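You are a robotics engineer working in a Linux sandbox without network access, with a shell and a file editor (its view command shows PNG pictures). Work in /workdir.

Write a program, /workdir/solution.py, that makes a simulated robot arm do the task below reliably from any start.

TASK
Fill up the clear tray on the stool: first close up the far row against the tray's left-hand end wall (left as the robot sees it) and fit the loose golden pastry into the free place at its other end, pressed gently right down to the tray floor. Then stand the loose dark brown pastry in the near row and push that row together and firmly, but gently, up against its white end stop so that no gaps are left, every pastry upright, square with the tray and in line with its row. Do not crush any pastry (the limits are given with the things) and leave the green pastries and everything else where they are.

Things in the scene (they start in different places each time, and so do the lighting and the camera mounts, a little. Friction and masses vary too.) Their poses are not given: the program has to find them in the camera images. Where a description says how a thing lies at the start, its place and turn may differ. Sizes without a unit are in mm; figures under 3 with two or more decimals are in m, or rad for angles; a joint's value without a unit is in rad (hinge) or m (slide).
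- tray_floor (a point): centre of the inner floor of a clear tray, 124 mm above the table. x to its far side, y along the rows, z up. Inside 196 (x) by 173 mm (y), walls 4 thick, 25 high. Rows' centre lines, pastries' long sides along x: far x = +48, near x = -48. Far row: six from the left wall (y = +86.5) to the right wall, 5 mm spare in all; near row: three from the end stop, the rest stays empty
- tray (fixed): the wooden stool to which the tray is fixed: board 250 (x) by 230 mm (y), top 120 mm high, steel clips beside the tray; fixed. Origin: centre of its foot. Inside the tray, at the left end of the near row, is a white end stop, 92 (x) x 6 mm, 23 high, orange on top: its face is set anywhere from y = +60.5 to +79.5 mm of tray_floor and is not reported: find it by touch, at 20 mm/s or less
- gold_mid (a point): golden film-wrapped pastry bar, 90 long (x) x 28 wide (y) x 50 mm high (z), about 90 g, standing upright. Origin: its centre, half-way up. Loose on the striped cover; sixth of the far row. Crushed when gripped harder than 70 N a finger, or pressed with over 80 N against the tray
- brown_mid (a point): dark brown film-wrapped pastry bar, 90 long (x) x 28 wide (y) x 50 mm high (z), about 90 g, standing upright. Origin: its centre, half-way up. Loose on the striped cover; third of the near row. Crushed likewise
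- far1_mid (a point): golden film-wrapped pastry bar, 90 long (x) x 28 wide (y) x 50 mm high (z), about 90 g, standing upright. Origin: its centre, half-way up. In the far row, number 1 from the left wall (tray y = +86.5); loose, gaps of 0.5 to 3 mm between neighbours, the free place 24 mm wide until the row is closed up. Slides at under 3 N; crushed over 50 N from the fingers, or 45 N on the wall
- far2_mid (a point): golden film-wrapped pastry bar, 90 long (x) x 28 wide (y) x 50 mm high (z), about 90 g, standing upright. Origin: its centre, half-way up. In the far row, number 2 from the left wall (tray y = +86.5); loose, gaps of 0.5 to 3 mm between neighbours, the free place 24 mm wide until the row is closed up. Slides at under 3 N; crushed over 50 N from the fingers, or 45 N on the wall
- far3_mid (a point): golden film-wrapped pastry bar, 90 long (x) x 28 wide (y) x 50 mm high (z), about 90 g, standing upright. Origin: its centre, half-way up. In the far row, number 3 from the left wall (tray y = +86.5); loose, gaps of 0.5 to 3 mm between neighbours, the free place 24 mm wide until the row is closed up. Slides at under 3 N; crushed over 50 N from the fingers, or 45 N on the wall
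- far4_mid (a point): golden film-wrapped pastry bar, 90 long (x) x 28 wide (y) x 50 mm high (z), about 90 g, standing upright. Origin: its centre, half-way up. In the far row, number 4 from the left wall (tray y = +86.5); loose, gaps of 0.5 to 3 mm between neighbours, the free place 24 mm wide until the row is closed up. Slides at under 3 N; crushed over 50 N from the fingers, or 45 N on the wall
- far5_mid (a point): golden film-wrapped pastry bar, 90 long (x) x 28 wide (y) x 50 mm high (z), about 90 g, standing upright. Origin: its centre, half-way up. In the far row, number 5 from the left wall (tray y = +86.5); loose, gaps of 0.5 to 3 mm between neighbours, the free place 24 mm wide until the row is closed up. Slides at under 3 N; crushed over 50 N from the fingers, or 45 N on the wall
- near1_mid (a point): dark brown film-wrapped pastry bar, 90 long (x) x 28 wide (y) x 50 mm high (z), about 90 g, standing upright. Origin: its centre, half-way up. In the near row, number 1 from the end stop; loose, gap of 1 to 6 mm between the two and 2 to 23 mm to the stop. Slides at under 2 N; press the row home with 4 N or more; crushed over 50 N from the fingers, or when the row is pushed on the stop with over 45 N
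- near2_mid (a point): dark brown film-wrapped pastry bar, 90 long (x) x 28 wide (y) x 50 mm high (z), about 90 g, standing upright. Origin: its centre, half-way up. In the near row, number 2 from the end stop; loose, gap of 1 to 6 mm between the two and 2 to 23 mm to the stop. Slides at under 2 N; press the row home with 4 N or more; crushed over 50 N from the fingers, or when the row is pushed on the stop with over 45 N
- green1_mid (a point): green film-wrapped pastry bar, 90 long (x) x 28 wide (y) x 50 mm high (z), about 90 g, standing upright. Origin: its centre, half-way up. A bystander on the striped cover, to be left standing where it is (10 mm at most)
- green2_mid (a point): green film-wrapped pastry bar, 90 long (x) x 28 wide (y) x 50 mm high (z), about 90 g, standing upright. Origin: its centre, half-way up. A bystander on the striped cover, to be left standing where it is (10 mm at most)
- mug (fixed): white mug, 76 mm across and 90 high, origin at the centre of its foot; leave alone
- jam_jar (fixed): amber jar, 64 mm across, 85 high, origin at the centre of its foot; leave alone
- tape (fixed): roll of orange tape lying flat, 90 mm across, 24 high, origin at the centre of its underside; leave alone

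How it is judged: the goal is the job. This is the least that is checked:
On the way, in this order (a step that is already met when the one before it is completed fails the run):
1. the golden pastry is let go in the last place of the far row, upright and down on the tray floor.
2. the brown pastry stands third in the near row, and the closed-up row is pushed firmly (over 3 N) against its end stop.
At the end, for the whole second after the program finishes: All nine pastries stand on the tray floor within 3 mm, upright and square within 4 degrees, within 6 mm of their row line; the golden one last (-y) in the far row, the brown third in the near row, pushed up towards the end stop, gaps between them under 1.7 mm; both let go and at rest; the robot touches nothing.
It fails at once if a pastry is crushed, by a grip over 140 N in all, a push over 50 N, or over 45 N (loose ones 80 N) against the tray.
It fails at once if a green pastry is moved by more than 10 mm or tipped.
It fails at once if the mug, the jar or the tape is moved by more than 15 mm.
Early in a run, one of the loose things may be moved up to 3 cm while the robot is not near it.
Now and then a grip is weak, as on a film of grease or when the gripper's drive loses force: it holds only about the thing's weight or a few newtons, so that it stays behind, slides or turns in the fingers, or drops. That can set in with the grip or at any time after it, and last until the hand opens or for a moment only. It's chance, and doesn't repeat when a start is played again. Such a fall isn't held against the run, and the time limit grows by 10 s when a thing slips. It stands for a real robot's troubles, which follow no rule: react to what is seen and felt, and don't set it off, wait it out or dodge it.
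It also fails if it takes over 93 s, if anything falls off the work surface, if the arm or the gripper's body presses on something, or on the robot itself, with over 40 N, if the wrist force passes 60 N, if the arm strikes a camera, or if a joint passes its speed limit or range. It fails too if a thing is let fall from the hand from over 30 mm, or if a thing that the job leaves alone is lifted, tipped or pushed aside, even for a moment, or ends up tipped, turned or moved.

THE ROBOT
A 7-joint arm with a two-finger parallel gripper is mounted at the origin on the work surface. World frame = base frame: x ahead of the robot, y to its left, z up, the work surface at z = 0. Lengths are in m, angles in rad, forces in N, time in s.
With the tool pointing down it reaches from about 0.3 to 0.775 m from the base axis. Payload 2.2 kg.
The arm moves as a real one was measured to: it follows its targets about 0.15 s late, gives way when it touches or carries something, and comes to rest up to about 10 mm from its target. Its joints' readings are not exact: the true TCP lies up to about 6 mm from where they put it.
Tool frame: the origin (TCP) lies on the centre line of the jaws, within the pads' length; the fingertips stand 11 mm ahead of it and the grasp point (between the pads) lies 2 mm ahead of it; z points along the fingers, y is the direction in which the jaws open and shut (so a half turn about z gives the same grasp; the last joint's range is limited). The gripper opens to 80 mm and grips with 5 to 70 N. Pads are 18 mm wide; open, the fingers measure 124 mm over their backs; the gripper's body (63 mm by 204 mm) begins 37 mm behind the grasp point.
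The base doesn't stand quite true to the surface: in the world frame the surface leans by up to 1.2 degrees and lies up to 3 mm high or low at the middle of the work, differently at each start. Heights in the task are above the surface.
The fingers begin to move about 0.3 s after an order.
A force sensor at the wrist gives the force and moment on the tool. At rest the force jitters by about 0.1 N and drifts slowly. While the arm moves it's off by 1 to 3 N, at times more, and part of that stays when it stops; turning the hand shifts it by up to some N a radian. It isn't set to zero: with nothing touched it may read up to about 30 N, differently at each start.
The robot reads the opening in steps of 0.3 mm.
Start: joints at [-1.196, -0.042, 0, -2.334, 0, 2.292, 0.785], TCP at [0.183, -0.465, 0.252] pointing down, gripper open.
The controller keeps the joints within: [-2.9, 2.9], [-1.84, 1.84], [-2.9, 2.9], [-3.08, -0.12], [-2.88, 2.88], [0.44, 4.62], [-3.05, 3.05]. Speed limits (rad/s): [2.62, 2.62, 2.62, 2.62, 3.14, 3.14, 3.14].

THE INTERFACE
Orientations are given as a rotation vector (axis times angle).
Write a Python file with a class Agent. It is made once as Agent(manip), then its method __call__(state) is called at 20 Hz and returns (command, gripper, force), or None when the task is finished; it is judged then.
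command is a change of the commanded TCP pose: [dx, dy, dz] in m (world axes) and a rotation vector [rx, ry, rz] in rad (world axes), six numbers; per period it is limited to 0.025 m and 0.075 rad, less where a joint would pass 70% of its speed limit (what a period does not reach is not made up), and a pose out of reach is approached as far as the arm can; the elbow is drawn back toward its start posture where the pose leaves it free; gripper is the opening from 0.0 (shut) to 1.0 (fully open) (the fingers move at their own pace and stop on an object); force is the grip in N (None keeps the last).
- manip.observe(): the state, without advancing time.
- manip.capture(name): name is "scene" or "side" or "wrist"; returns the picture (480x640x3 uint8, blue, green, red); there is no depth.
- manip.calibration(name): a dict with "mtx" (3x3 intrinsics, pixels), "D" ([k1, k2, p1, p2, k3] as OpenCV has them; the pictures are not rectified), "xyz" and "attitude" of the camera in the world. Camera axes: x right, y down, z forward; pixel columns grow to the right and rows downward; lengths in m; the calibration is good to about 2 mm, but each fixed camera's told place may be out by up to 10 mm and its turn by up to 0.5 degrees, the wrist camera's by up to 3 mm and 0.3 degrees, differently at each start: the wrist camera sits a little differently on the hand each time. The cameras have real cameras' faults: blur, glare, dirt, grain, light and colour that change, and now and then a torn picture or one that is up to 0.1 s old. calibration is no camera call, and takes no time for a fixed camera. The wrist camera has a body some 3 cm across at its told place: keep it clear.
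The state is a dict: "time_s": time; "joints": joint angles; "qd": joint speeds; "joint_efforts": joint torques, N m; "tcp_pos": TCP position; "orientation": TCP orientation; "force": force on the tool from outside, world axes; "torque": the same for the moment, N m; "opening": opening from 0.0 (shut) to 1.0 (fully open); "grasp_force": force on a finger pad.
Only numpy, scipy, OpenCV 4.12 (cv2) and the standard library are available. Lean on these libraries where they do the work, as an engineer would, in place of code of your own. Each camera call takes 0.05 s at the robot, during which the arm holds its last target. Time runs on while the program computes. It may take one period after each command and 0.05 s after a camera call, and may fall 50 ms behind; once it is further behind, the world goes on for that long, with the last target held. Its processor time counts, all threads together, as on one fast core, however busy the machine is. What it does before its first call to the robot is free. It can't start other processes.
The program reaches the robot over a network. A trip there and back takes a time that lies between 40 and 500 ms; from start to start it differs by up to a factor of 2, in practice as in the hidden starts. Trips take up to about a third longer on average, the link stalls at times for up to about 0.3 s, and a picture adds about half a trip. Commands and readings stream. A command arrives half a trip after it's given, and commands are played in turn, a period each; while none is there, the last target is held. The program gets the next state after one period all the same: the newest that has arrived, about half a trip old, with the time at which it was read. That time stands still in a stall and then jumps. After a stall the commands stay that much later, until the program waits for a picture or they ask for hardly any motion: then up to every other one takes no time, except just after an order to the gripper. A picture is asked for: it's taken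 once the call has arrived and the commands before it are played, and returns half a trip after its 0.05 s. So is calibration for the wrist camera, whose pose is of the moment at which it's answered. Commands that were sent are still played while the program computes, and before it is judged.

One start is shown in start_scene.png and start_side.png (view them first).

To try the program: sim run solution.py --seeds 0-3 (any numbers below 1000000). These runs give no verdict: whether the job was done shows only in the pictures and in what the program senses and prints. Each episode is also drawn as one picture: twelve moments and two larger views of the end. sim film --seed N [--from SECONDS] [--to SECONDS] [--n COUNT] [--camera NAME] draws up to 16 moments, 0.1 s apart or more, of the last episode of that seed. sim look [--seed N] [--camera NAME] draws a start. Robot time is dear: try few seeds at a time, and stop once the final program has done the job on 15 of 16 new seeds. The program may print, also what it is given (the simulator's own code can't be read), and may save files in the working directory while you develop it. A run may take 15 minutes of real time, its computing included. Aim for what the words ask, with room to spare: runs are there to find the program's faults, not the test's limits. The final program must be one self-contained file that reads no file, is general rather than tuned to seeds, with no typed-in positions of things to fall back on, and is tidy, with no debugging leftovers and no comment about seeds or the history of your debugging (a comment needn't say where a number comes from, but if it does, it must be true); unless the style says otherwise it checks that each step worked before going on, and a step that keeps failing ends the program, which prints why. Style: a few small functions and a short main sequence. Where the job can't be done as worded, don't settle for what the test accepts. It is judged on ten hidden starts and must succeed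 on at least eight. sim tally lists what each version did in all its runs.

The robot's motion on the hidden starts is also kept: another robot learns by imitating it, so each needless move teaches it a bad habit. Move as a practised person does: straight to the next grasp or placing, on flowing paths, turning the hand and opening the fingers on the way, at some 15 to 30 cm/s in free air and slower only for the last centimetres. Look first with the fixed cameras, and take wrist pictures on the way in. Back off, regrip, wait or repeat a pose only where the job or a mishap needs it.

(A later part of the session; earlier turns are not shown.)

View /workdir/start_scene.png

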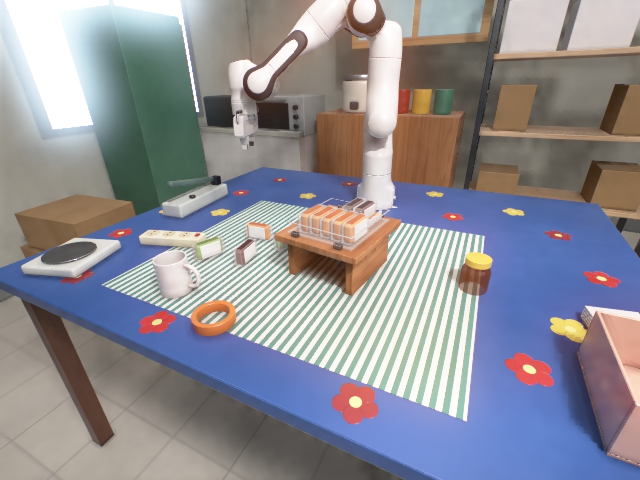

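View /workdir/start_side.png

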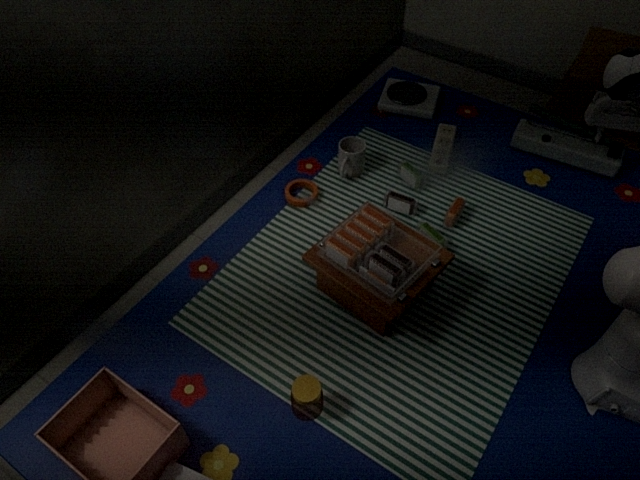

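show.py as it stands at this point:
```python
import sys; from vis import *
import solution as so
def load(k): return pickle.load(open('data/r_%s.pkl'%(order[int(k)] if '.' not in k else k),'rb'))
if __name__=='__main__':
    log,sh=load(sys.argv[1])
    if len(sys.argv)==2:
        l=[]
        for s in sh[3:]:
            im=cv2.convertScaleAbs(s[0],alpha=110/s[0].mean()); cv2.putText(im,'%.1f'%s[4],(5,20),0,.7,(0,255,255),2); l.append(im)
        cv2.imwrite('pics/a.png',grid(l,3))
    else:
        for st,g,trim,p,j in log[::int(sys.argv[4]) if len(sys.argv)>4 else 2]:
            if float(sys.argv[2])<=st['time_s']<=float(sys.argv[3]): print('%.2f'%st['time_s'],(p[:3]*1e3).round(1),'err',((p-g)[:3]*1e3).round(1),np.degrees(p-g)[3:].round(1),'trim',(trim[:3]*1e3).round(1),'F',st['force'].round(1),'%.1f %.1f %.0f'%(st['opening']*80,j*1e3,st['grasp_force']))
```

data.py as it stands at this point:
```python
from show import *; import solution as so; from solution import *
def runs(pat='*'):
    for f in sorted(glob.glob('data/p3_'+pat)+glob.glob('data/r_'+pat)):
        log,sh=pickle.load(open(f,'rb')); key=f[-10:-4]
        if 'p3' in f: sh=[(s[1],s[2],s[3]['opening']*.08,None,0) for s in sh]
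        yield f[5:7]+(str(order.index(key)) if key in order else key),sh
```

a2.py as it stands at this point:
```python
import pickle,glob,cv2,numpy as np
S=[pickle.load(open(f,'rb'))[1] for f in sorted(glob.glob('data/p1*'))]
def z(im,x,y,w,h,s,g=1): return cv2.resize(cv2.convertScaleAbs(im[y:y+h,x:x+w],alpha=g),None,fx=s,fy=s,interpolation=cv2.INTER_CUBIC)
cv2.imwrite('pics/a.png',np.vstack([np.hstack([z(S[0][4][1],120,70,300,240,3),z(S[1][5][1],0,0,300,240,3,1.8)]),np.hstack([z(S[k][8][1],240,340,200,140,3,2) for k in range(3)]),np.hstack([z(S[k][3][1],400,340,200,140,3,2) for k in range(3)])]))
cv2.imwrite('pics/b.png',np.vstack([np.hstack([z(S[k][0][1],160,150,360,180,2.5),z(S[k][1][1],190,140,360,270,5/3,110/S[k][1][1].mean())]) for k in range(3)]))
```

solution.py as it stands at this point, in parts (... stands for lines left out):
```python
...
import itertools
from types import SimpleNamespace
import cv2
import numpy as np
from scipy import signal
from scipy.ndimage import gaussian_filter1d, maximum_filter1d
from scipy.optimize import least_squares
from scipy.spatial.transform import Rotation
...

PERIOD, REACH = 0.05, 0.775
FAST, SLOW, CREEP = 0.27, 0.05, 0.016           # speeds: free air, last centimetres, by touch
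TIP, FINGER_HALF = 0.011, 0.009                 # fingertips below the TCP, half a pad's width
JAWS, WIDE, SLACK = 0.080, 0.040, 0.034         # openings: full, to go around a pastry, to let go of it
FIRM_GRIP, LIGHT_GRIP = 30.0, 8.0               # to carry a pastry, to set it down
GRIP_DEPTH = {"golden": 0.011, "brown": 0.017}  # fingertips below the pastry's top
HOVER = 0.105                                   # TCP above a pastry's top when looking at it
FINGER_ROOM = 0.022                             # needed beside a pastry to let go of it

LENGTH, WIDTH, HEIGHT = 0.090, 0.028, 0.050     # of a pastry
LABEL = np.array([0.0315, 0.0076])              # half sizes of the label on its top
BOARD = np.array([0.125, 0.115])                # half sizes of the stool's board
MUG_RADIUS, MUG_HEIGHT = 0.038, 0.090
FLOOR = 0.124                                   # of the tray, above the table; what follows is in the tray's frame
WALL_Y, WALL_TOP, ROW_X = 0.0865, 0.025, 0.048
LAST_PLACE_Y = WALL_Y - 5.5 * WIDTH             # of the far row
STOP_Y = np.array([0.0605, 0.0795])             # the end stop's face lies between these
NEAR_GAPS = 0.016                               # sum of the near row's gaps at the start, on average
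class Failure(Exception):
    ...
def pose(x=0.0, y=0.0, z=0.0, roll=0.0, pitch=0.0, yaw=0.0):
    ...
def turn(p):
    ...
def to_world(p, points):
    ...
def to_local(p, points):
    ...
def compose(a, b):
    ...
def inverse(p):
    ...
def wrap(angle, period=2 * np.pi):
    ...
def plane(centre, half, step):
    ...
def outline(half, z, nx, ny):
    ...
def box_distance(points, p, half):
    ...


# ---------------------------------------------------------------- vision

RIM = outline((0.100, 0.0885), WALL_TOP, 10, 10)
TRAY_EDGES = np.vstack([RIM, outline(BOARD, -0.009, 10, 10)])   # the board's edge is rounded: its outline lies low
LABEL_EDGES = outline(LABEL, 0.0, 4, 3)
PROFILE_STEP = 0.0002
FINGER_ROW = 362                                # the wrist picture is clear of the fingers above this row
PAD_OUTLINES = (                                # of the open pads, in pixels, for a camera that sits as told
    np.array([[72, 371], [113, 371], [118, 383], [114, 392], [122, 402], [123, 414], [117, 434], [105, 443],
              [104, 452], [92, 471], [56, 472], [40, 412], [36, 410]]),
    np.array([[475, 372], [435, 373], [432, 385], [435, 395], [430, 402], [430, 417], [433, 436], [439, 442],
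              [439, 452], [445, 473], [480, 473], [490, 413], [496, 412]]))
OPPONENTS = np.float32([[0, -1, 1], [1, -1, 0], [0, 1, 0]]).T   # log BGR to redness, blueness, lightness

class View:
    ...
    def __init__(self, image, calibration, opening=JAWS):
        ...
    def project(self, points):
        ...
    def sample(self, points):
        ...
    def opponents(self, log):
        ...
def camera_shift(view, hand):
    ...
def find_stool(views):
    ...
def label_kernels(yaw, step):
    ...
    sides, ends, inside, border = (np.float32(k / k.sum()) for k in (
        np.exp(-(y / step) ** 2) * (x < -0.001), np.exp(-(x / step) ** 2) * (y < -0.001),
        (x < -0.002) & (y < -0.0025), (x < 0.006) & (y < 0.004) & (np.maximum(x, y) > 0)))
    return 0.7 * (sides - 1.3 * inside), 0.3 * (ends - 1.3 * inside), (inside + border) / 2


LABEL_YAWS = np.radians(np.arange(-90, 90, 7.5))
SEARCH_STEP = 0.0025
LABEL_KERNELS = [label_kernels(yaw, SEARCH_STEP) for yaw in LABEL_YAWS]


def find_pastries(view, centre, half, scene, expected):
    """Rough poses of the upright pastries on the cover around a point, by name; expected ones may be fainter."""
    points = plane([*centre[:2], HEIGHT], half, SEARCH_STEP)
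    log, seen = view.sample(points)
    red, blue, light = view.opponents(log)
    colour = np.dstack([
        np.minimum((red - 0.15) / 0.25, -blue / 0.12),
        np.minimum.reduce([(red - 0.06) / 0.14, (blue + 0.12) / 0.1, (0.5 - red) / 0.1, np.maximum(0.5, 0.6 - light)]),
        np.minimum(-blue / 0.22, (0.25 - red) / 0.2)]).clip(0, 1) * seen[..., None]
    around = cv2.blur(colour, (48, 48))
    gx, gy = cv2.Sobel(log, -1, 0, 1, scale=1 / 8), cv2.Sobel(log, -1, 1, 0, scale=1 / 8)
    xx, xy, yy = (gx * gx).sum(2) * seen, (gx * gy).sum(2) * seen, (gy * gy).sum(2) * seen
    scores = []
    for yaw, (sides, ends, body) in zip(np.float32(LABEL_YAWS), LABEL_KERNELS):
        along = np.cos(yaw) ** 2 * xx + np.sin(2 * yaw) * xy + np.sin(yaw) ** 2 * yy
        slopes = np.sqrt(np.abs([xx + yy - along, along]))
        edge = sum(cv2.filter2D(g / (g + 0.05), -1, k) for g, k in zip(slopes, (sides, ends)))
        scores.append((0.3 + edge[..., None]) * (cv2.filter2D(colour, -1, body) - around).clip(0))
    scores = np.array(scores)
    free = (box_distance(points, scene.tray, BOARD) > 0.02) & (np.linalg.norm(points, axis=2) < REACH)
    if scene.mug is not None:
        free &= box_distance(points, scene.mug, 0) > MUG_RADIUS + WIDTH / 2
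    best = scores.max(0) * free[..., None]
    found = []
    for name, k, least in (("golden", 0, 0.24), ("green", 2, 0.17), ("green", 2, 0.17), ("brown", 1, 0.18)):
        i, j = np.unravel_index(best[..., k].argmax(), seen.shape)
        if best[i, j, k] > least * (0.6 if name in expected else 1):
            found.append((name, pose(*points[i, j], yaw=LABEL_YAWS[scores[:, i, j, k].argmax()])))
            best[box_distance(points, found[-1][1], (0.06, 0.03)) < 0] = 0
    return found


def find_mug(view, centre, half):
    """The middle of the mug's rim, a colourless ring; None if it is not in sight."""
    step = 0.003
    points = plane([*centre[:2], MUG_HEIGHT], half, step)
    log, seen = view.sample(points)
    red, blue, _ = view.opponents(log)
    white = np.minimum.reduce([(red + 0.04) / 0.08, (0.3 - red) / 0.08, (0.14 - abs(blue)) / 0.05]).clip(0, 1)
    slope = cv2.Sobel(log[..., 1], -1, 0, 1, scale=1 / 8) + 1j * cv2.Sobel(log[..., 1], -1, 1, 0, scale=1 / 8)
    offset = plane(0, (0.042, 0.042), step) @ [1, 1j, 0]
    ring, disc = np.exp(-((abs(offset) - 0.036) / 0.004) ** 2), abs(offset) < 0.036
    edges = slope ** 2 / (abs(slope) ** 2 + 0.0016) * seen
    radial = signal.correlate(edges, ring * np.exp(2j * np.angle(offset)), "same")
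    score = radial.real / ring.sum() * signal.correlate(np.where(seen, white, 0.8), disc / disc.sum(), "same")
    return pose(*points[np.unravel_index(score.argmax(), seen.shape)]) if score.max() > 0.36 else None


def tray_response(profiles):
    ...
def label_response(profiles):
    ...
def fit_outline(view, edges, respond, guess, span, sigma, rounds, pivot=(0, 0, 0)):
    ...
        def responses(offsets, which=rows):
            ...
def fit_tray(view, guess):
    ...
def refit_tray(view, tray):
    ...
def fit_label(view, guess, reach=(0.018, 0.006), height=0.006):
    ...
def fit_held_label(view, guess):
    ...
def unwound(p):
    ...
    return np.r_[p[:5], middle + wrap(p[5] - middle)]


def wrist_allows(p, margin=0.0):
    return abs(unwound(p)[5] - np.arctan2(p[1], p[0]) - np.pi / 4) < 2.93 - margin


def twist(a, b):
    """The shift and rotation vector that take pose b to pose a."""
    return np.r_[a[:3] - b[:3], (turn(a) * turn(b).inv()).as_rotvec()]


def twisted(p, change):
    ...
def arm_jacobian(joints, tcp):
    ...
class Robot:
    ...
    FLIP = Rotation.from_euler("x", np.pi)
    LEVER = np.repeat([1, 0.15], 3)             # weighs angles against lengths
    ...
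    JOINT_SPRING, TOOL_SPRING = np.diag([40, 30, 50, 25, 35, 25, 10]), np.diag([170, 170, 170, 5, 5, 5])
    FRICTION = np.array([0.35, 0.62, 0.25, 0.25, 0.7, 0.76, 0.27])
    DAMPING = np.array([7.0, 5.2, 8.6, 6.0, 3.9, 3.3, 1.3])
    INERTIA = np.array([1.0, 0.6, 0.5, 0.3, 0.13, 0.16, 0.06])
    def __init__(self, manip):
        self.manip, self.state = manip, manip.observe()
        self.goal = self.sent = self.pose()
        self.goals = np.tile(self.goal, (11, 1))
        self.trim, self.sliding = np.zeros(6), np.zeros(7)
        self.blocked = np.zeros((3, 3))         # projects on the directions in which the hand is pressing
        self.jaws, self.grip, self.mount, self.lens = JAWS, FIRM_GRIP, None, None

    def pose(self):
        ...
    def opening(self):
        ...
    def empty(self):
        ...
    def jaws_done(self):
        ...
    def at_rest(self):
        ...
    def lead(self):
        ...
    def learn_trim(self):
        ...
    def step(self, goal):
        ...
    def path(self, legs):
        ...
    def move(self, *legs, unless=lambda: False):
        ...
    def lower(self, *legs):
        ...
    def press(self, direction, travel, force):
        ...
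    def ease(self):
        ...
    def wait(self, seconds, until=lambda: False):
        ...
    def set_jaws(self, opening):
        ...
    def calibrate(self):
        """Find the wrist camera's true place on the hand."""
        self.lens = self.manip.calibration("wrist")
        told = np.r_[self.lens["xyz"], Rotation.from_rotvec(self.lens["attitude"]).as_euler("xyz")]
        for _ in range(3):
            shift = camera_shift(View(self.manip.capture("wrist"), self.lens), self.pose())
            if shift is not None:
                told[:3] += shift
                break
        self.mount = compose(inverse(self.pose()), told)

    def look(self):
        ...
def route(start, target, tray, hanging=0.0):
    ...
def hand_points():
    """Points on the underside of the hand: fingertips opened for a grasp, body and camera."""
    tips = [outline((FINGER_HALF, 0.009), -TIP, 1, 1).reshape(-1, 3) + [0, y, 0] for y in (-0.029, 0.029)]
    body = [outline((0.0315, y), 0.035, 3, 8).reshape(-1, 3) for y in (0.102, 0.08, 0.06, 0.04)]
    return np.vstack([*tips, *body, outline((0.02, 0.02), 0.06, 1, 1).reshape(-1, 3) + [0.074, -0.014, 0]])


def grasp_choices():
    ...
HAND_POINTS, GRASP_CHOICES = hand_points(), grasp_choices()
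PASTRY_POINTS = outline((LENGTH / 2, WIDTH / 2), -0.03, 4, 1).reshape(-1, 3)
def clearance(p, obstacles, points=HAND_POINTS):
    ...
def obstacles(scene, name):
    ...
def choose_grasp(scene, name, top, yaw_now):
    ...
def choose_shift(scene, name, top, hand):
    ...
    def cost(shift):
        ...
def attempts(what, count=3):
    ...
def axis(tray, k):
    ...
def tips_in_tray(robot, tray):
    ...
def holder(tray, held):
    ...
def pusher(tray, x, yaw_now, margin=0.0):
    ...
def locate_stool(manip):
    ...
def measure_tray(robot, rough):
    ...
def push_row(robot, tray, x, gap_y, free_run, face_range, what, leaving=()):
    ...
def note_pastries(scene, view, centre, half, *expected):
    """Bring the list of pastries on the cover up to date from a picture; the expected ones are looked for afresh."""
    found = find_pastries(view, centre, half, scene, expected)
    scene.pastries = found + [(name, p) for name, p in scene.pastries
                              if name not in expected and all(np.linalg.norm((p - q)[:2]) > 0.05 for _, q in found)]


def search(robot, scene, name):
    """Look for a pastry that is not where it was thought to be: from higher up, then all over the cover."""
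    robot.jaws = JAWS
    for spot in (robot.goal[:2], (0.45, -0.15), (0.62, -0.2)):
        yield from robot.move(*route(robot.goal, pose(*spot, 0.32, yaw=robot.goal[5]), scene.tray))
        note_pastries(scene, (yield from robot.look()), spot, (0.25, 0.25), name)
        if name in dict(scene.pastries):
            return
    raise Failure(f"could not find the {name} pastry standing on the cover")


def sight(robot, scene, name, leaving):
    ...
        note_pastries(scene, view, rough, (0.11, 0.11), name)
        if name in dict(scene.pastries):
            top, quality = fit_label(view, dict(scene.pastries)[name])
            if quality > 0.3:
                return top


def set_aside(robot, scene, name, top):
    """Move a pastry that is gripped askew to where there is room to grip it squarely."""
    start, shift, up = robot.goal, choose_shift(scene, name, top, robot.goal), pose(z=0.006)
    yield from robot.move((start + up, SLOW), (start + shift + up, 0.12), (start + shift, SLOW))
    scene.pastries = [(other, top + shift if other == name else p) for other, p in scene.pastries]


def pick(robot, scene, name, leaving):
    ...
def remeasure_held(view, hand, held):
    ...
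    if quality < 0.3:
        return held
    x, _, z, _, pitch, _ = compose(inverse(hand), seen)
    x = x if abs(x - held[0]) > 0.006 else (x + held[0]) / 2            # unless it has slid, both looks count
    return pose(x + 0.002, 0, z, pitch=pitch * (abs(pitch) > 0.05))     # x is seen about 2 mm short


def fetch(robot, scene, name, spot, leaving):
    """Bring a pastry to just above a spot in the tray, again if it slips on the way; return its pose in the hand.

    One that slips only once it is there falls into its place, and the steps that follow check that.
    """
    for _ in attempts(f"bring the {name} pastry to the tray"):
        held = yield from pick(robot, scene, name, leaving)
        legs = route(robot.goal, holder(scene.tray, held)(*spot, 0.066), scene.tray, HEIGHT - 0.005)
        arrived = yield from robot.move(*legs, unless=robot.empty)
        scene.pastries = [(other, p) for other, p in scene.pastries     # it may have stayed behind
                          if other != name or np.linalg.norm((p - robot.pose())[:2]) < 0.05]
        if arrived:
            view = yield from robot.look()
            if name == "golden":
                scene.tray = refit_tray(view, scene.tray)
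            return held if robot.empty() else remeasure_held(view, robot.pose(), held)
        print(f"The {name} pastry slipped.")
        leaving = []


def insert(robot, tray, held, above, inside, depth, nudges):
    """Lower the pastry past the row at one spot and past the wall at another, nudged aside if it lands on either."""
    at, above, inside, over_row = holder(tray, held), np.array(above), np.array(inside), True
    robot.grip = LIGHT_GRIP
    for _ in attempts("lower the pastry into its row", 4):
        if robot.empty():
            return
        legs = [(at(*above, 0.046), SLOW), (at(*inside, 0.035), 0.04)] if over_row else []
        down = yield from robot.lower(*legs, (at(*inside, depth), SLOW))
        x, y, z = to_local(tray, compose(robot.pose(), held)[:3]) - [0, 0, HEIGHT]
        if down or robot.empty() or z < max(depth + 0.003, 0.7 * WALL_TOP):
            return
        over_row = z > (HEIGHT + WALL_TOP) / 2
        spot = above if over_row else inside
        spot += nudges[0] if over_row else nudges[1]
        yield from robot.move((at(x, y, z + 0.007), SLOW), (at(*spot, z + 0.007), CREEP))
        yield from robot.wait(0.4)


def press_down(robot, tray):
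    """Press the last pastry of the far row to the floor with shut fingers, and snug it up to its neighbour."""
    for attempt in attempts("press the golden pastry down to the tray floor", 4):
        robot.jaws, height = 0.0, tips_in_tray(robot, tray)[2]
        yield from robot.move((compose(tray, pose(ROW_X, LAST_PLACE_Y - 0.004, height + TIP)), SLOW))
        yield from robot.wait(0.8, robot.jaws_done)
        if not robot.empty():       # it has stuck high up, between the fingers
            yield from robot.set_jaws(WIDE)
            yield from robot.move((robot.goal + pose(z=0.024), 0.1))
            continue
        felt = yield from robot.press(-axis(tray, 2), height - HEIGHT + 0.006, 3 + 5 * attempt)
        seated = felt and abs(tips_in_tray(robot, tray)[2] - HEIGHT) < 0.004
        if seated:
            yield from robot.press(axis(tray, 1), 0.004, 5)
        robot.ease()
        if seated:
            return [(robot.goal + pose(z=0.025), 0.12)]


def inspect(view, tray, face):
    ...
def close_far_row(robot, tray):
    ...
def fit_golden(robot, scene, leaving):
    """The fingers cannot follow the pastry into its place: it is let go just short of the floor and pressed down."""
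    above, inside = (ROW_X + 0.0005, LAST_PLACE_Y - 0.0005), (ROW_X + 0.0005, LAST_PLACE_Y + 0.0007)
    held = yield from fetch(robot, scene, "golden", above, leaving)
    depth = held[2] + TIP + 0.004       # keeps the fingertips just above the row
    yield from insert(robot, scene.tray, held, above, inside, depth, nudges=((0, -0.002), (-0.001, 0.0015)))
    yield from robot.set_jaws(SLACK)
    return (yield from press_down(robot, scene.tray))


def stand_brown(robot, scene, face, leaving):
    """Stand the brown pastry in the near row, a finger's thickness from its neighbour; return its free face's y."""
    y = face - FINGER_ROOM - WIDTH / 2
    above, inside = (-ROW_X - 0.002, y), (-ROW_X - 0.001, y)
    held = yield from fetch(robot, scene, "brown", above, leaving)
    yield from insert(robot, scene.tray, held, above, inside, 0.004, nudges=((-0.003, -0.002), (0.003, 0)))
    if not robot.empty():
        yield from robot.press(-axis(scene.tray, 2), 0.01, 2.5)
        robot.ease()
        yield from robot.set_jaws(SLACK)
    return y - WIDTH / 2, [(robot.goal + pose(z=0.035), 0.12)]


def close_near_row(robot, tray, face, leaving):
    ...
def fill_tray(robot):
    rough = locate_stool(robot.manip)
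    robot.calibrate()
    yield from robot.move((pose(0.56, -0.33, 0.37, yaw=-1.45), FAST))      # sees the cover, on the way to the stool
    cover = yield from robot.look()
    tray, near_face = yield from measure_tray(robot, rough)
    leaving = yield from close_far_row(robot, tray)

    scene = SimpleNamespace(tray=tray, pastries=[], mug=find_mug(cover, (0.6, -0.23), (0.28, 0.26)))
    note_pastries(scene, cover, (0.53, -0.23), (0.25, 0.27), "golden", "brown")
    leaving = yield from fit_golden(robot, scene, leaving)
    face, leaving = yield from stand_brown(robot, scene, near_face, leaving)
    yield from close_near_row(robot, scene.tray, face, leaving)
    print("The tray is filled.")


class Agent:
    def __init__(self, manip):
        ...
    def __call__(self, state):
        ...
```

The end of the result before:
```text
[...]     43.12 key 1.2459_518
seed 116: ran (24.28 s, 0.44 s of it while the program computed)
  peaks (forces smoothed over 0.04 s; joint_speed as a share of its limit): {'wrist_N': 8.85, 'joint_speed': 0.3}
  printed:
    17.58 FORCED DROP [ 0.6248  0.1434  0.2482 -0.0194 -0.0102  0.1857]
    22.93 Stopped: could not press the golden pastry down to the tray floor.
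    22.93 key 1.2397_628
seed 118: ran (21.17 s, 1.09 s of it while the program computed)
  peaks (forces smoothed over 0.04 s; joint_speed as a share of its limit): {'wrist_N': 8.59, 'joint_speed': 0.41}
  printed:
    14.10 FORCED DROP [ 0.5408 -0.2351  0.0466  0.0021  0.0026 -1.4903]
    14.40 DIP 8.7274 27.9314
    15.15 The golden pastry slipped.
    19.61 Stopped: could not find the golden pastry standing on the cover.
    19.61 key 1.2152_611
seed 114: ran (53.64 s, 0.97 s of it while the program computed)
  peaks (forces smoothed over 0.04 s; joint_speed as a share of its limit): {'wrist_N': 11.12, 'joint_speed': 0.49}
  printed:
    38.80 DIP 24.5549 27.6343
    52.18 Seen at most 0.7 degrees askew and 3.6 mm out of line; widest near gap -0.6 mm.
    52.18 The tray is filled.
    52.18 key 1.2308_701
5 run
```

```bash
cd /workdir && python3 - <<'E'
from show import *
l=[]
for k,idx in (('1.2443_620',(8,9,10)),('1.2152_611',(6,7,8))):
    log,sh=load(k); print(len(sh))
    for i in idx:
        s=sh[i]; im=cv2.convertScaleAbs(s[0],alpha=110/s[0].mean()); cv2.putText(im,k+' %.1f'%s[4],(5,20),0,.7,(0,255,255),2); l.append(im)
cv2.imwrite('pics/a.png',grid(l,3))
E
sim film --seed 116 --from 17.4 --to 22.9 --n 12 --camera wrist; sim film --seed 118 --from 14.2 --to 15.3 --n 12 --camera wrist
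```

View /workdir/pics/a.png

View /workdir/pics/part_5_116.png

```text
17
9
picture: /workdir/pics/part_5_116.png
picture: /workdir/pics/part_6_118.png
```

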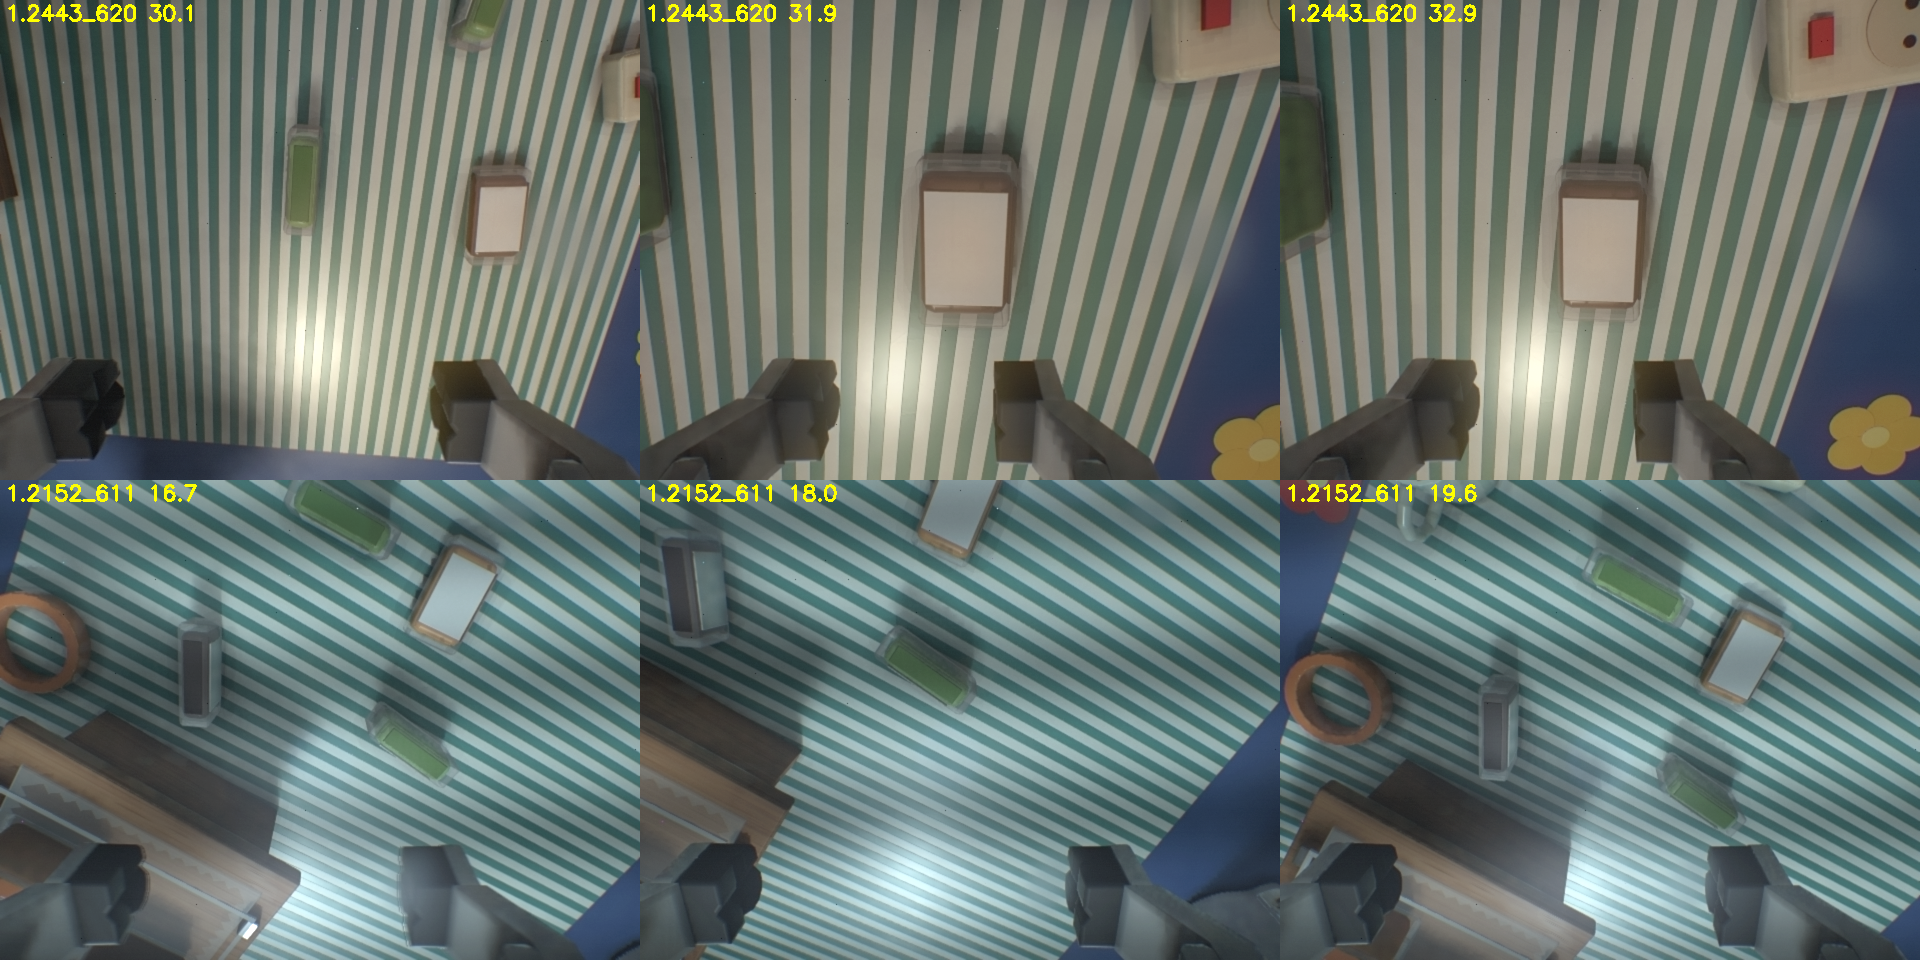

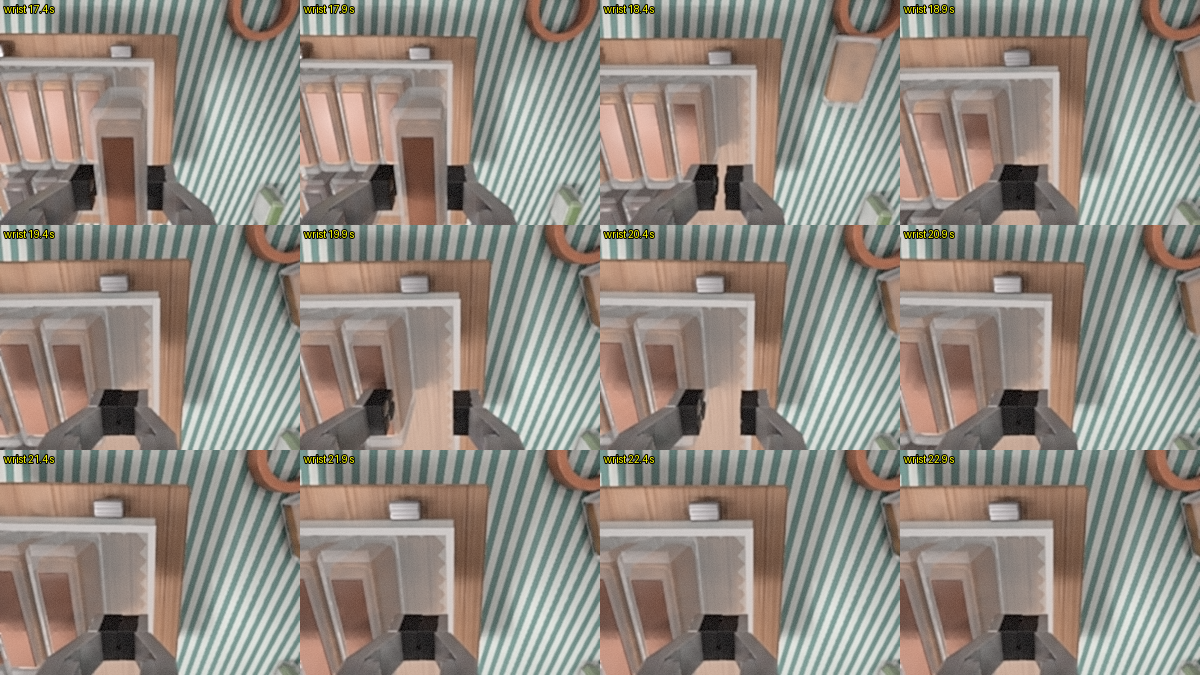

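```bash
cd /workdir && cp solution.py v9.py && cat > ed.py <<'E'
s=open('solution.py').read()
def rep(a,b):
    global s
    assert s.count(a)==1,a
    s=s.replace(a,b)
a=s.index('def find_pastries'); b=s.index('def find_mug')
s=s[:a]+'''def pastry_colours(view, log, seen):
    """How golden, how brown and how green each sampled point is, from 0 to 1."""
    red, blue, light = view.opponents(log)
    return np.dstack([
        np.minimum((red - 0.15) / 0.25, -blue / 0.12),
        np.minimum.reduce([(red - 0.06) / 0.14, (blue + 0.12) / 0.1, (0.5 - red) / 0.1, np.maximum(0.5, 0.6 - light)]),
        np.minimum(-blue / 0.22, (0.25 - red) / 0.2)]).clip(0, 1) * seen[..., None]


def on_cover(points, scene):
    """Where a loose pastry can be, within reach."""
    free = (box_distance(points, scene.tray, BOARD) > 0.02) & (np.linalg.norm(points, axis=2) < REACH)
    return free if scene.mug is None else free & (box_distance(points, scene.mug, 0) > MUG_RADIUS + WIDTH / 2)


def find_pastries(view, centre, half, scene, expected):
    """Rough poses of the upright pastries on the cover around a point, by name; expected ones may be fainter."""
    points = plane([*centre[:2], HEIGHT], half, SEARCH_STEP)
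    log, seen = view.sample(points)
    colour = pastry_colours(view, log, seen)
    around = cv2.blur(colour, (48, 48))
    gx, gy = cv2.Sobel(log, -1, 0, 1, scale=1 / 8), cv2.Sobel(log, -1, 1, 0, scale=1 / 8)
    xx, xy, yy = (gx * gx).sum(2) * seen, (gx * gy).sum(2) * seen, (gy * gy).sum(2) * seen
    scores = []
    for yaw, (sides, ends, body) in zip(np.float32(LABEL_YAWS), LABEL_KERNELS):
        along = np.cos(yaw) ** 2 * xx + np.sin(2 * yaw) * xy + np.sin(yaw) ** 2 * yy
        slopes = np.sqrt(np.abs([xx + yy - along, along]))
        edge = sum(cv2.filter2D(g / (g + 0.05), -1, k) for g, k in zip(slopes, (sides, ends)))
        scores.append((0.3 + edge[..., None]) * (cv2.filter2D(colour, -1, body) - around).clip(0))
    scores = np.array(scores)
    best, found = scores.max(0) * on_cover(points, scene)[..., None], []
    for name, least in (("golden", 0.24), ("green", 0.17), ("green", 0.17), ("brown", 0.18)):
        k = COLOURS.index(name)
        i, j = np.unravel_index(best[..., k].argmax(), seen.shape)
        if best[i, j, k] > least * (0.6 if name in expected else 1):
            found.append((name, pose(*points[i, j], yaw=LABEL_YAWS[scores[:, i, j, k].argmax()])))
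            best[box_distance(points, found[-1][1], (0.06, 0.03)) < 0] = 0
    return found


def find_fallen(view, centre, half, scene, name):
    """The rough middle of a pastry lying on its side, where a white label may leave only a border in its colour."""
    points = plane([*centre[:2], 0.75 * WIDTH], half, SEARCH_STEP)
    colour, scores = pastry_colours(view, *view.sample(points))[..., COLOURS.index(name)], []
    for yaw in LABEL_YAWS:
        d = box_distance(plane(0, (0.06, 0.06), SEARCH_STEP), pose(yaw=yaw), (0.04, 0.024))
        border, outside = (d > -0.006) & (d < 0), (d > 0.003) & (d < 0.012)
        scores.append(cv2.filter2D(colour, -1, border / border.sum() - outside / outside.sum()))
    scores = np.array(scores) * on_cover(points, scene)
    k, i, j = np.unravel_index(scores.argmax(), scores.shape)
    print("fallen", points[i, j], LABEL_YAWS[k], scores.max())
    return pose(*points[i, j, :2], WIDTH / 2, yaw=LABEL_YAWS[k]) if scores.max() > 0.2 else None


'''+s[b:]
rep("SEARCH_STEP = 0.0025\n",'SEARCH_STEP = 0.0025\nCOLOURS = ("golden", "brown", "green")\n')
rep('''        self.blocked = np.zeros((3, 3)) ''','''        self.blocked = np.zeros((3, 3)) ''')
open('solution.py','w').write(s)
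E
python3 ed.py; cat > t5.py <<'E'
from data import *
np.set_printoptions(precision=3)
out=[]
for k,name,idx in (('1.2443_620','brown',(3,7,8,9,10,12)),('1.2152_611','golden',(3,5,6,7,8)),('1.2217','brown',(8,))):
    log,sh=load(k); tray=find_stool([View(*s[:2]) for s in sh[:2]]); sc=SimpleNamespace(tray=tray,mug=find_mug(View(*sh[3][:3]),(.6,-.23),(.28,.26)))
    for i in idx:
        v=View(*sh[i][:3]); print(k,i,end=' '); f=so.find_fallen(v,sh[i][3],(.25,.25),sc,name)
        u=dict(find_pastries(v,sh[i][3],(.25,.25),sc,(name,))).get(name)
        if u is not None: p,q=fit_label(v,u); print('      upright',p,q)
        im=cv2.convertScaleAbs(sh[i][0],alpha=110/sh[i][0].mean())
        if f is not None:
            for e in outline((.04,.024),.007,1,1): uv=v.project(to_world(f,e)).astype(int); cv2.line(im,tuple(uv[0]),tuple(uv[1]),(255,0,0))
        out.append(im)
cv2.imwrite('pics/a.png',cv2.resize(grid(out,4),None,fx=.75,fy=.75))
E
python3 t5.py
```

View /workdir/pics/a.png

```text
1.2443_620 3 fallen [ 0.449 -0.387  0.021] 0.0 0.3888205
      upright [ 0.458 -0.401  0.052 -0.     0.     0.093] 0.4505492278507778
1.2443_620 7 fallen [ 0.473 -0.381  0.021] 0.1308996938995747 0.31624857
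      upright [ 0.478 -0.374  0.051 -0.     0.     0.092] 0.4918742520468576
1.2443_620 8 fallen [ 0.459 -0.317  0.021] 0.1308996938995747 0.3953437
      upright [ 0.456 -0.295  0.05   0.    -0.     0.098] 0.23979668957846506
1.2443_620 9 fallen [ 0.455 -0.311  0.021] 0.1308996938995747 0.40331772
      upright [ 0.458 -0.297  0.05  -0.    -0.     0.103] 0.300321136202131
1.2443_620 10 fallen [ 0.454 -0.311  0.021] 0.1308996938995747 0.36814794
      upright [ 0.458 -0.298  0.05  -0.    -0.     0.103] 0.2992166451045445
1.2443_620 12 fallen [ 0.458 -0.325  0.021] 0.1308996938995747 0.4070541
      upright [ 0.459 -0.312  0.045 -0.    -0.     0.097] 0.30847437041146414
1.2152_611 3 fallen [ 0.552 -0.235  0.021] -1.4398966328953218 0.26617914
      upright [ 0.538 -0.242  0.044 -0.    -0.    -1.495] 0.28772807121276855
1.2152_611 5 fallen [ 0.529 -0.229  0.021] -1.4398966328953218 0.4186922
      upright [ 0.54  -0.235  0.046  0.    -0.    -1.485] 0.459421021597726
1.2152_611 6 fallen [ 0.503 -0.259  0.021] -1.5707963267948966 0.3112904
1.2152_611 7 fallen [ 0.502 -0.262  0.021] -1.5707963267948966 0.2160102
1.2152_611 8 fallen [ 0.505 -0.26   0.021] -1.5707963267948966 0.32417113
1.2217 8 fallen [ 0.591 -0.2    0.021] 0.0 0.4315026
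      upright [ 0.593 -0.201  0.042  0.    -0.     0.36 ] 0.5628775187901088
```

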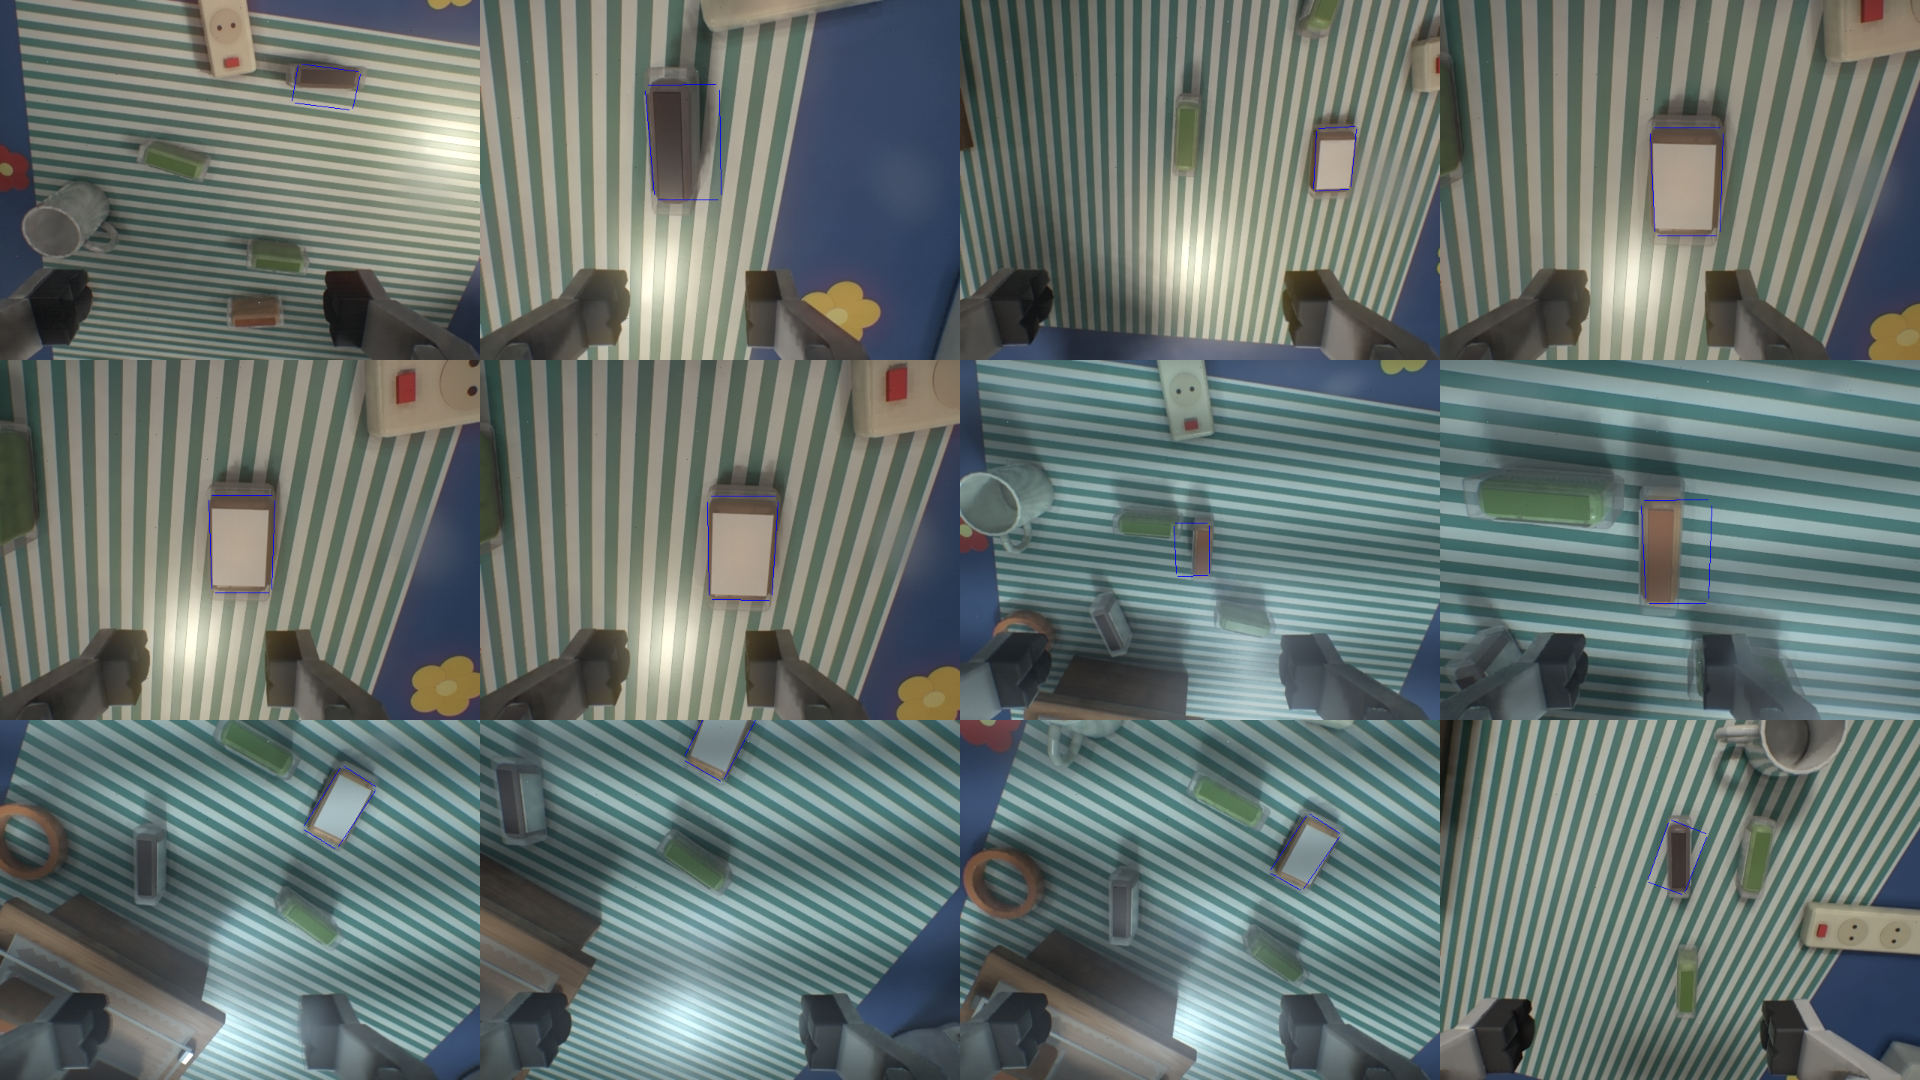

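```bash
cd /workdir && cat > ed.py <<'E'
s=open('solution.py').read()
def rep(a,b):
    global s
    assert s.count(a)==1,a
    s=s.replace(a,b)
a=s.index('def search('); b=s.index('def set_aside')
s=s[:a]+'''def note_place(scene, name, p=None):
    """Note where a pastry has been put, or that it is no longer where it was."""
    scene.pastries = [entry for entry in scene.pastries if entry[0] != name]
    scene.pastries += [] if p is None else [(name, pose(*p[:2], HEIGHT, yaw=p[5]))]


def search(robot, scene, name):
    """Look for a pastry that is not where it was thought to be: from higher up, then all over the cover."""
    robot.jaws = JAWS
    for spot in (robot.goal[:2], (0.45, -0.15), (0.62, -0.2)):
        yield from robot.move(*route(robot.goal, pose(*spot, 0.32, yaw=robot.goal[5]), scene.tray))
        view = yield from robot.look()
        note_pastries(scene, view, spot, (0.25, 0.25), name)
        fallen = find_fallen(view, spot, (0.25, 0.25), scene, name)
        if fallen is not None:
            note_place(scene, name, fallen)
        if name in dict(scene.pastries):
            return
    raise Failure(f"could not find the {name} pastry on the cover")


def find_top_side(robot, scene, name, middle):
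    """Which narrow side of a fallen pastry has the label: its pose, with x pointing out of it.

    Seen from 45 degrees above, that label looks just like a level one.
    """
    robot.jaws, boxes = JAWS, obstacles(scene, name)
    sides = [unwound(compose(middle + pose(yaw=a), pose(HEIGHT / 2))) for a in (np.pi / 2, -np.pi / 2)]
    for side in sorted(sides, key=lambda p: abs(p[5] - robot.goal[5])):
        hands = [compose(compose(side, pose(d, z=d - CAMERA[2], yaw=a)), pose(-CAMERA[0]))
                 for d in (0.18, 0.24) for a in (0, 0.3, -0.3)]
        for hand in [h for h in hands if reachable(h) and clearance(h, boxes) > 0.01][:1]:
            yield from robot.move(*route(robot.goal, hand, scene.tray))
            label, quality = fit_label((yield from robot.look()), side + pose(yaw=np.pi / 2), (0.018, 0.012))
            print("side", side, label, quality)
            if quality > CLEAR_LABEL:
                return label - pose(yaw=np.pi / 2)
    raise Failure(f"could not see which way up the fallen {name} pastry lies")


def stand_up(robot, scene, name, middle):
    """Roll a fallen pastry back onto its base: press on the edge away from its label and draw that down and over."""
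    side = yield from find_top_side(robot, scene, name, middle)
    pivot, boxes = compose(side, pose(-HEIGHT, z=-WIDTH / 2)), obstacles(scene, name)
    edges = [to_world(pose(pitch=-a), np.array([0.008, 0, WIDTH])) for a in np.radians([0, 15, 30, 45, 60, 72])]
    arcs = [[compose(compose(pivot, pose(*edge, pitch=-0.25)), pose(-FINGER_HALF, z=TIP, yaw=a)) for edge in edges]
            for a in (0, np.pi)]
    arcs = [arc for arc in arcs if reachable(arc[-1]) and min(clearance(hand, boxes[1:]) for hand in arc) > 0.003]
    if not arcs:
        raise Failure(f"there is no room to stand the fallen {name} pastry up")
    (start, *arc), robot.jaws = min(arcs, key=lambda arc: abs(unwound(arc[0])[5] - robot.goal[5])), SLACK
    yield from robot.move(*route(robot.goal, start + pose(z=0.08), scene.tray), (start + pose(z=0.012), 0.12))
    yield from robot.press(np.array([0, 0, -1.0]), 0.022, 3)
    drop = pose(z=robot.pose()[2] - start[2] - 0.005)
    print("edge", drop)
    away = arc[-1] + drop + pose(*axis(pivot, 0) * -0.012)
    yield from robot.move(*[(hand + drop, 0.035) for hand in arc], (away, 0.035))
    robot.ease()
    note_place(scene, name, pivot + pose(*axis(pivot, 0) * -WIDTH / 2, yaw=np.pi / 2))
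    return [(compose(away, pose(z=0.06)), 0.12)]


def sight(robot, scene, name, leaving):
    """Go over a pastry and return its exact pose; look again if it is unclear, and stand it up if it has fallen."""
    for attempt in attempts(f"make out the {name} pastry", 5):
        if name not in dict(scene.pastries):
            yield from robot.move(*leaving)
            yield from search(robot, scene, name)
            leaving = []
        rough, start = dict(scene.pastries)[name], leaving[-1][0] if leaving else robot.goal
        grasp = choose_grasp(scene, name, rough, start[5])
        robot.jaws, over = WIDE, pose(*grasp[:2], HEIGHT + HOVER + 0.01 * attempt, yaw=grasp[5])
        yield from robot.move(*leaving, *route(start, over, scene.tray))
        view, leaving = (yield from robot.look()), []
        note_pastries(scene, view, rough, (0.11, 0.11), name)
        if name in dict(scene.pastries):
            top, quality = fit_label(view, dict(scene.pastries)[name])
            if quality > CLEAR_LABEL:
                return top
        fallen = find_fallen(view, rough, (0.11, 0.11), scene, name) if name in scene.slipped else None
        if fallen is not None:
            leaving = yield from stand_up(robot, scene, name, fallen)


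'''+s[b:]
rep("    scene.pastries = [(other, top + shift if other == name else p) for other, p in scene.pastries]\n","    note_place(scene, name, top + shift)\n")
a=s.index('def fetch('); b=s.index('def insert(')
s=s[:a]+s[b:]
rep('''def press_down(''','''def fell_into(robot, tray, spot):
    """Whether a pastry that has slipped above its spot in the tray stands there."""
    robot.jaws, place = WIDE, compose(tray, pose(*spot, HEIGHT))
    yield from robot.move((place + pose(z=0.07), 0.12))
    top, quality = fit_label((yield from robot.look()), place, (0.008, 0.006), 0.002)
    return quality > CLEAR_LABEL and abs(top[2] - place[2]) < 0.005


def deliver(robot, scene, name, above, inside, lowest_tips, nudges, leaving):
    """Bring a pastry down to its spot in the tray, again if it slips on the way."""
    for _ in attempts(f"bring the {name} pastry into the tray"):
        held = yield from pick(robot, scene, name, leaving)
        taken = robot.pose()
        legs = route(robot.goal, holder(scene.tray, held)(*above, 0.066), scene.tray, HEIGHT - 0.005)
        arrived = yield from robot.move(*legs, unless=robot.empty)
        note_place(scene, name, taken if np.linalg.norm((taken - robot.pose())[:2]) < 0.05 else None)
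        if arrived:
            view = yield from robot.look()
            if name == "golden":
                scene.tray = refit_tray(view, scene.tray)
            held = remeasure_held(view, robot.pose(), held)
            depth = max(0.004, lowest_tips + TIP + held[2] - HEIGHT)
            yield from insert(robot, scene.tray, held, above, inside, depth, nudges)
            if not robot.empty() or (yield from fell_into(robot, scene.tray, inside)):
                return
        print(f"The {name} pastry slipped.")
        scene.slipped.add(name)
        leaving = []


def press_down(''')
rep('''    held = yield from fetch(robot, scene, "golden", above, leaving)
    depth = held[2] + TIP + 0.004       # keeps the fingertips just above the row
    yield from insert(robot, scene.tray, held, above, inside, depth, nudges=((0, -0.002), (-0.001, 0.0015)))
''','''    yield from deliver(robot, scene, "golden", above, inside, HEIGHT + 0.004, ((0, -0.002), (-0.001, 0.0015)), leaving)
''')
rep('''    held = yield from fetch(robot, scene, "brown", above, leaving)
    yield from insert(robot, scene.tray, held, above, inside, 0.004, nudges=((-0.003, -0.002), (0.003, 0)))
    if not robot.empty():
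''','''    yield from deliver(robot, scene, "brown", above, inside, 0, ((-0.003, -0.002), (0.003, 0)), leaving)
    if robot.opening() < SLACK:
''')
rep("pastries=[], mug=","pastries=[], slipped=set(), mug=")
rep('''def twist(a, b):''','''def reachable(p):
    return wrist_allows(p) and np.linalg.norm(p[:2]) < REACH


def twist(a, b):''')
rep("outline((0.02, 0.02), 0.06, 1, 1).reshape(-1, 3) + [0.074, -0.014, 0]","outline((0.02, 0.02), 0, 1, 1).reshape(-1, 3) + CAMERA")
rep("HOVER = 0.105 ","CAMERA = np.array([0.074, -0.014, 0.06])        # the wrist camera on the hand, roughly\nHOVER = 0.105 ")
rep("PROFILE_STEP = 0.0002\n","PROFILE_STEP = 0.0002\nCLEAR_LABEL = 0.35                              # least quality of a label's fit that is trusted\n")
open('solution.py','w').write(s)
E
python3 ed.py; grep -n "calibration(\"wrist\")" solution.py; python3 -c "
from data import *
log,sh=load('1.2443_620'); s=sh[5]; print(to_local(s[3],s[1]['xyz'])*1e3)"; cat solution.py tail.py drop.py > dev.py; sim run dev.py --seeds 113,116,118 | grep -v drawn | cut -c1-200
```

```text
512:        self.lens = self.manip.calibration("wrist")
[ 71.27 -13.8   82.04]
seed 113: ran (46.63 s, 0.79 s of it while the program computed)
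  peaks (forces smoothed over 0.04 s; joint_speed as a share of its limit): {'wrist_N': 11.06, 'joint_speed': 0.43}
  printed:
    26.71 DIP 12.6498 27.6343
    27.46 The brown pastry slipped.
    45.17 Seen at most 0.8 degrees askew and 3.0 mm out of line; widest near gap 0.2 mm.
    45.17 The tray is filled.
    45.17 key 1.2443_620
seed 116: ran (29.62 s, 0.81 s of it while the program computed)
  peaks (forces smoothed over 0.04 s; joint_speed as a share of its limit): {'wrist_N': 9.73, 'joint_speed': 0.41}
  printed:
    17.62 FORCED DROP [ 0.6254  0.1435  0.2482 -0.0206 -0.01    0.1865]
    19.80 The golden pastry slipped.
    21.23 fallen [ 0.7615 -0.0116  0.021 ] 1.4399 0.429
    23.87 fallen [ 0.7615 -0.0191  0.021 ] -0.7854 0.3826
    28.30 side [ 0.7438 -0.0368  0.014   0.      0.     -2.3562] [ 0.7514 -0.0447  0.0172  0.     -0.     -0.825 ] 0.1297
    28.30 Stopped: could not see which way up the fallen golden pastry lies.
    28.30 key 1.2397_628
seed 118: ran (25.9 s, 0.86 s of it while the program computed)
  peaks (forces smoothed over 0.04 s; joint_speed as a share of its limit): {'wrist_N': 8.11, 'joint_speed': 0.42}
  printed:
    14.07 FORCED DROP [ 0.5408 -0.2354  0.0472  0.0021  0.0024 -1.4861]
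    14.38 DIP 8.7925 27.9314
    15.12 The golden pastry slipped.
    16.64 fallen [ 0.5104 -0.2604  0.021 ] -1.5708 0.3031
    18.53 fallen [ 0.5079 -0.2579  0.021 ] -1.5708 0.3336
    20.97 side [ 0.5329 -0.2579  0.014   0.      0.      0.    ] [ 0.5329 -0.2642  0.0139 -0.      0.      1.6659] 0.2059
    24.58 side [ 0.4829 -0.2579  0.014   0.      0.      3.1416] [ 0.4832 -0.2727  0.0139  0.      0.     -1.4421] 0.1911
    24.58 Stopped: could not see which way up the fallen golden pastry lies.
    24.58 key 1.2152_611
3 run
```

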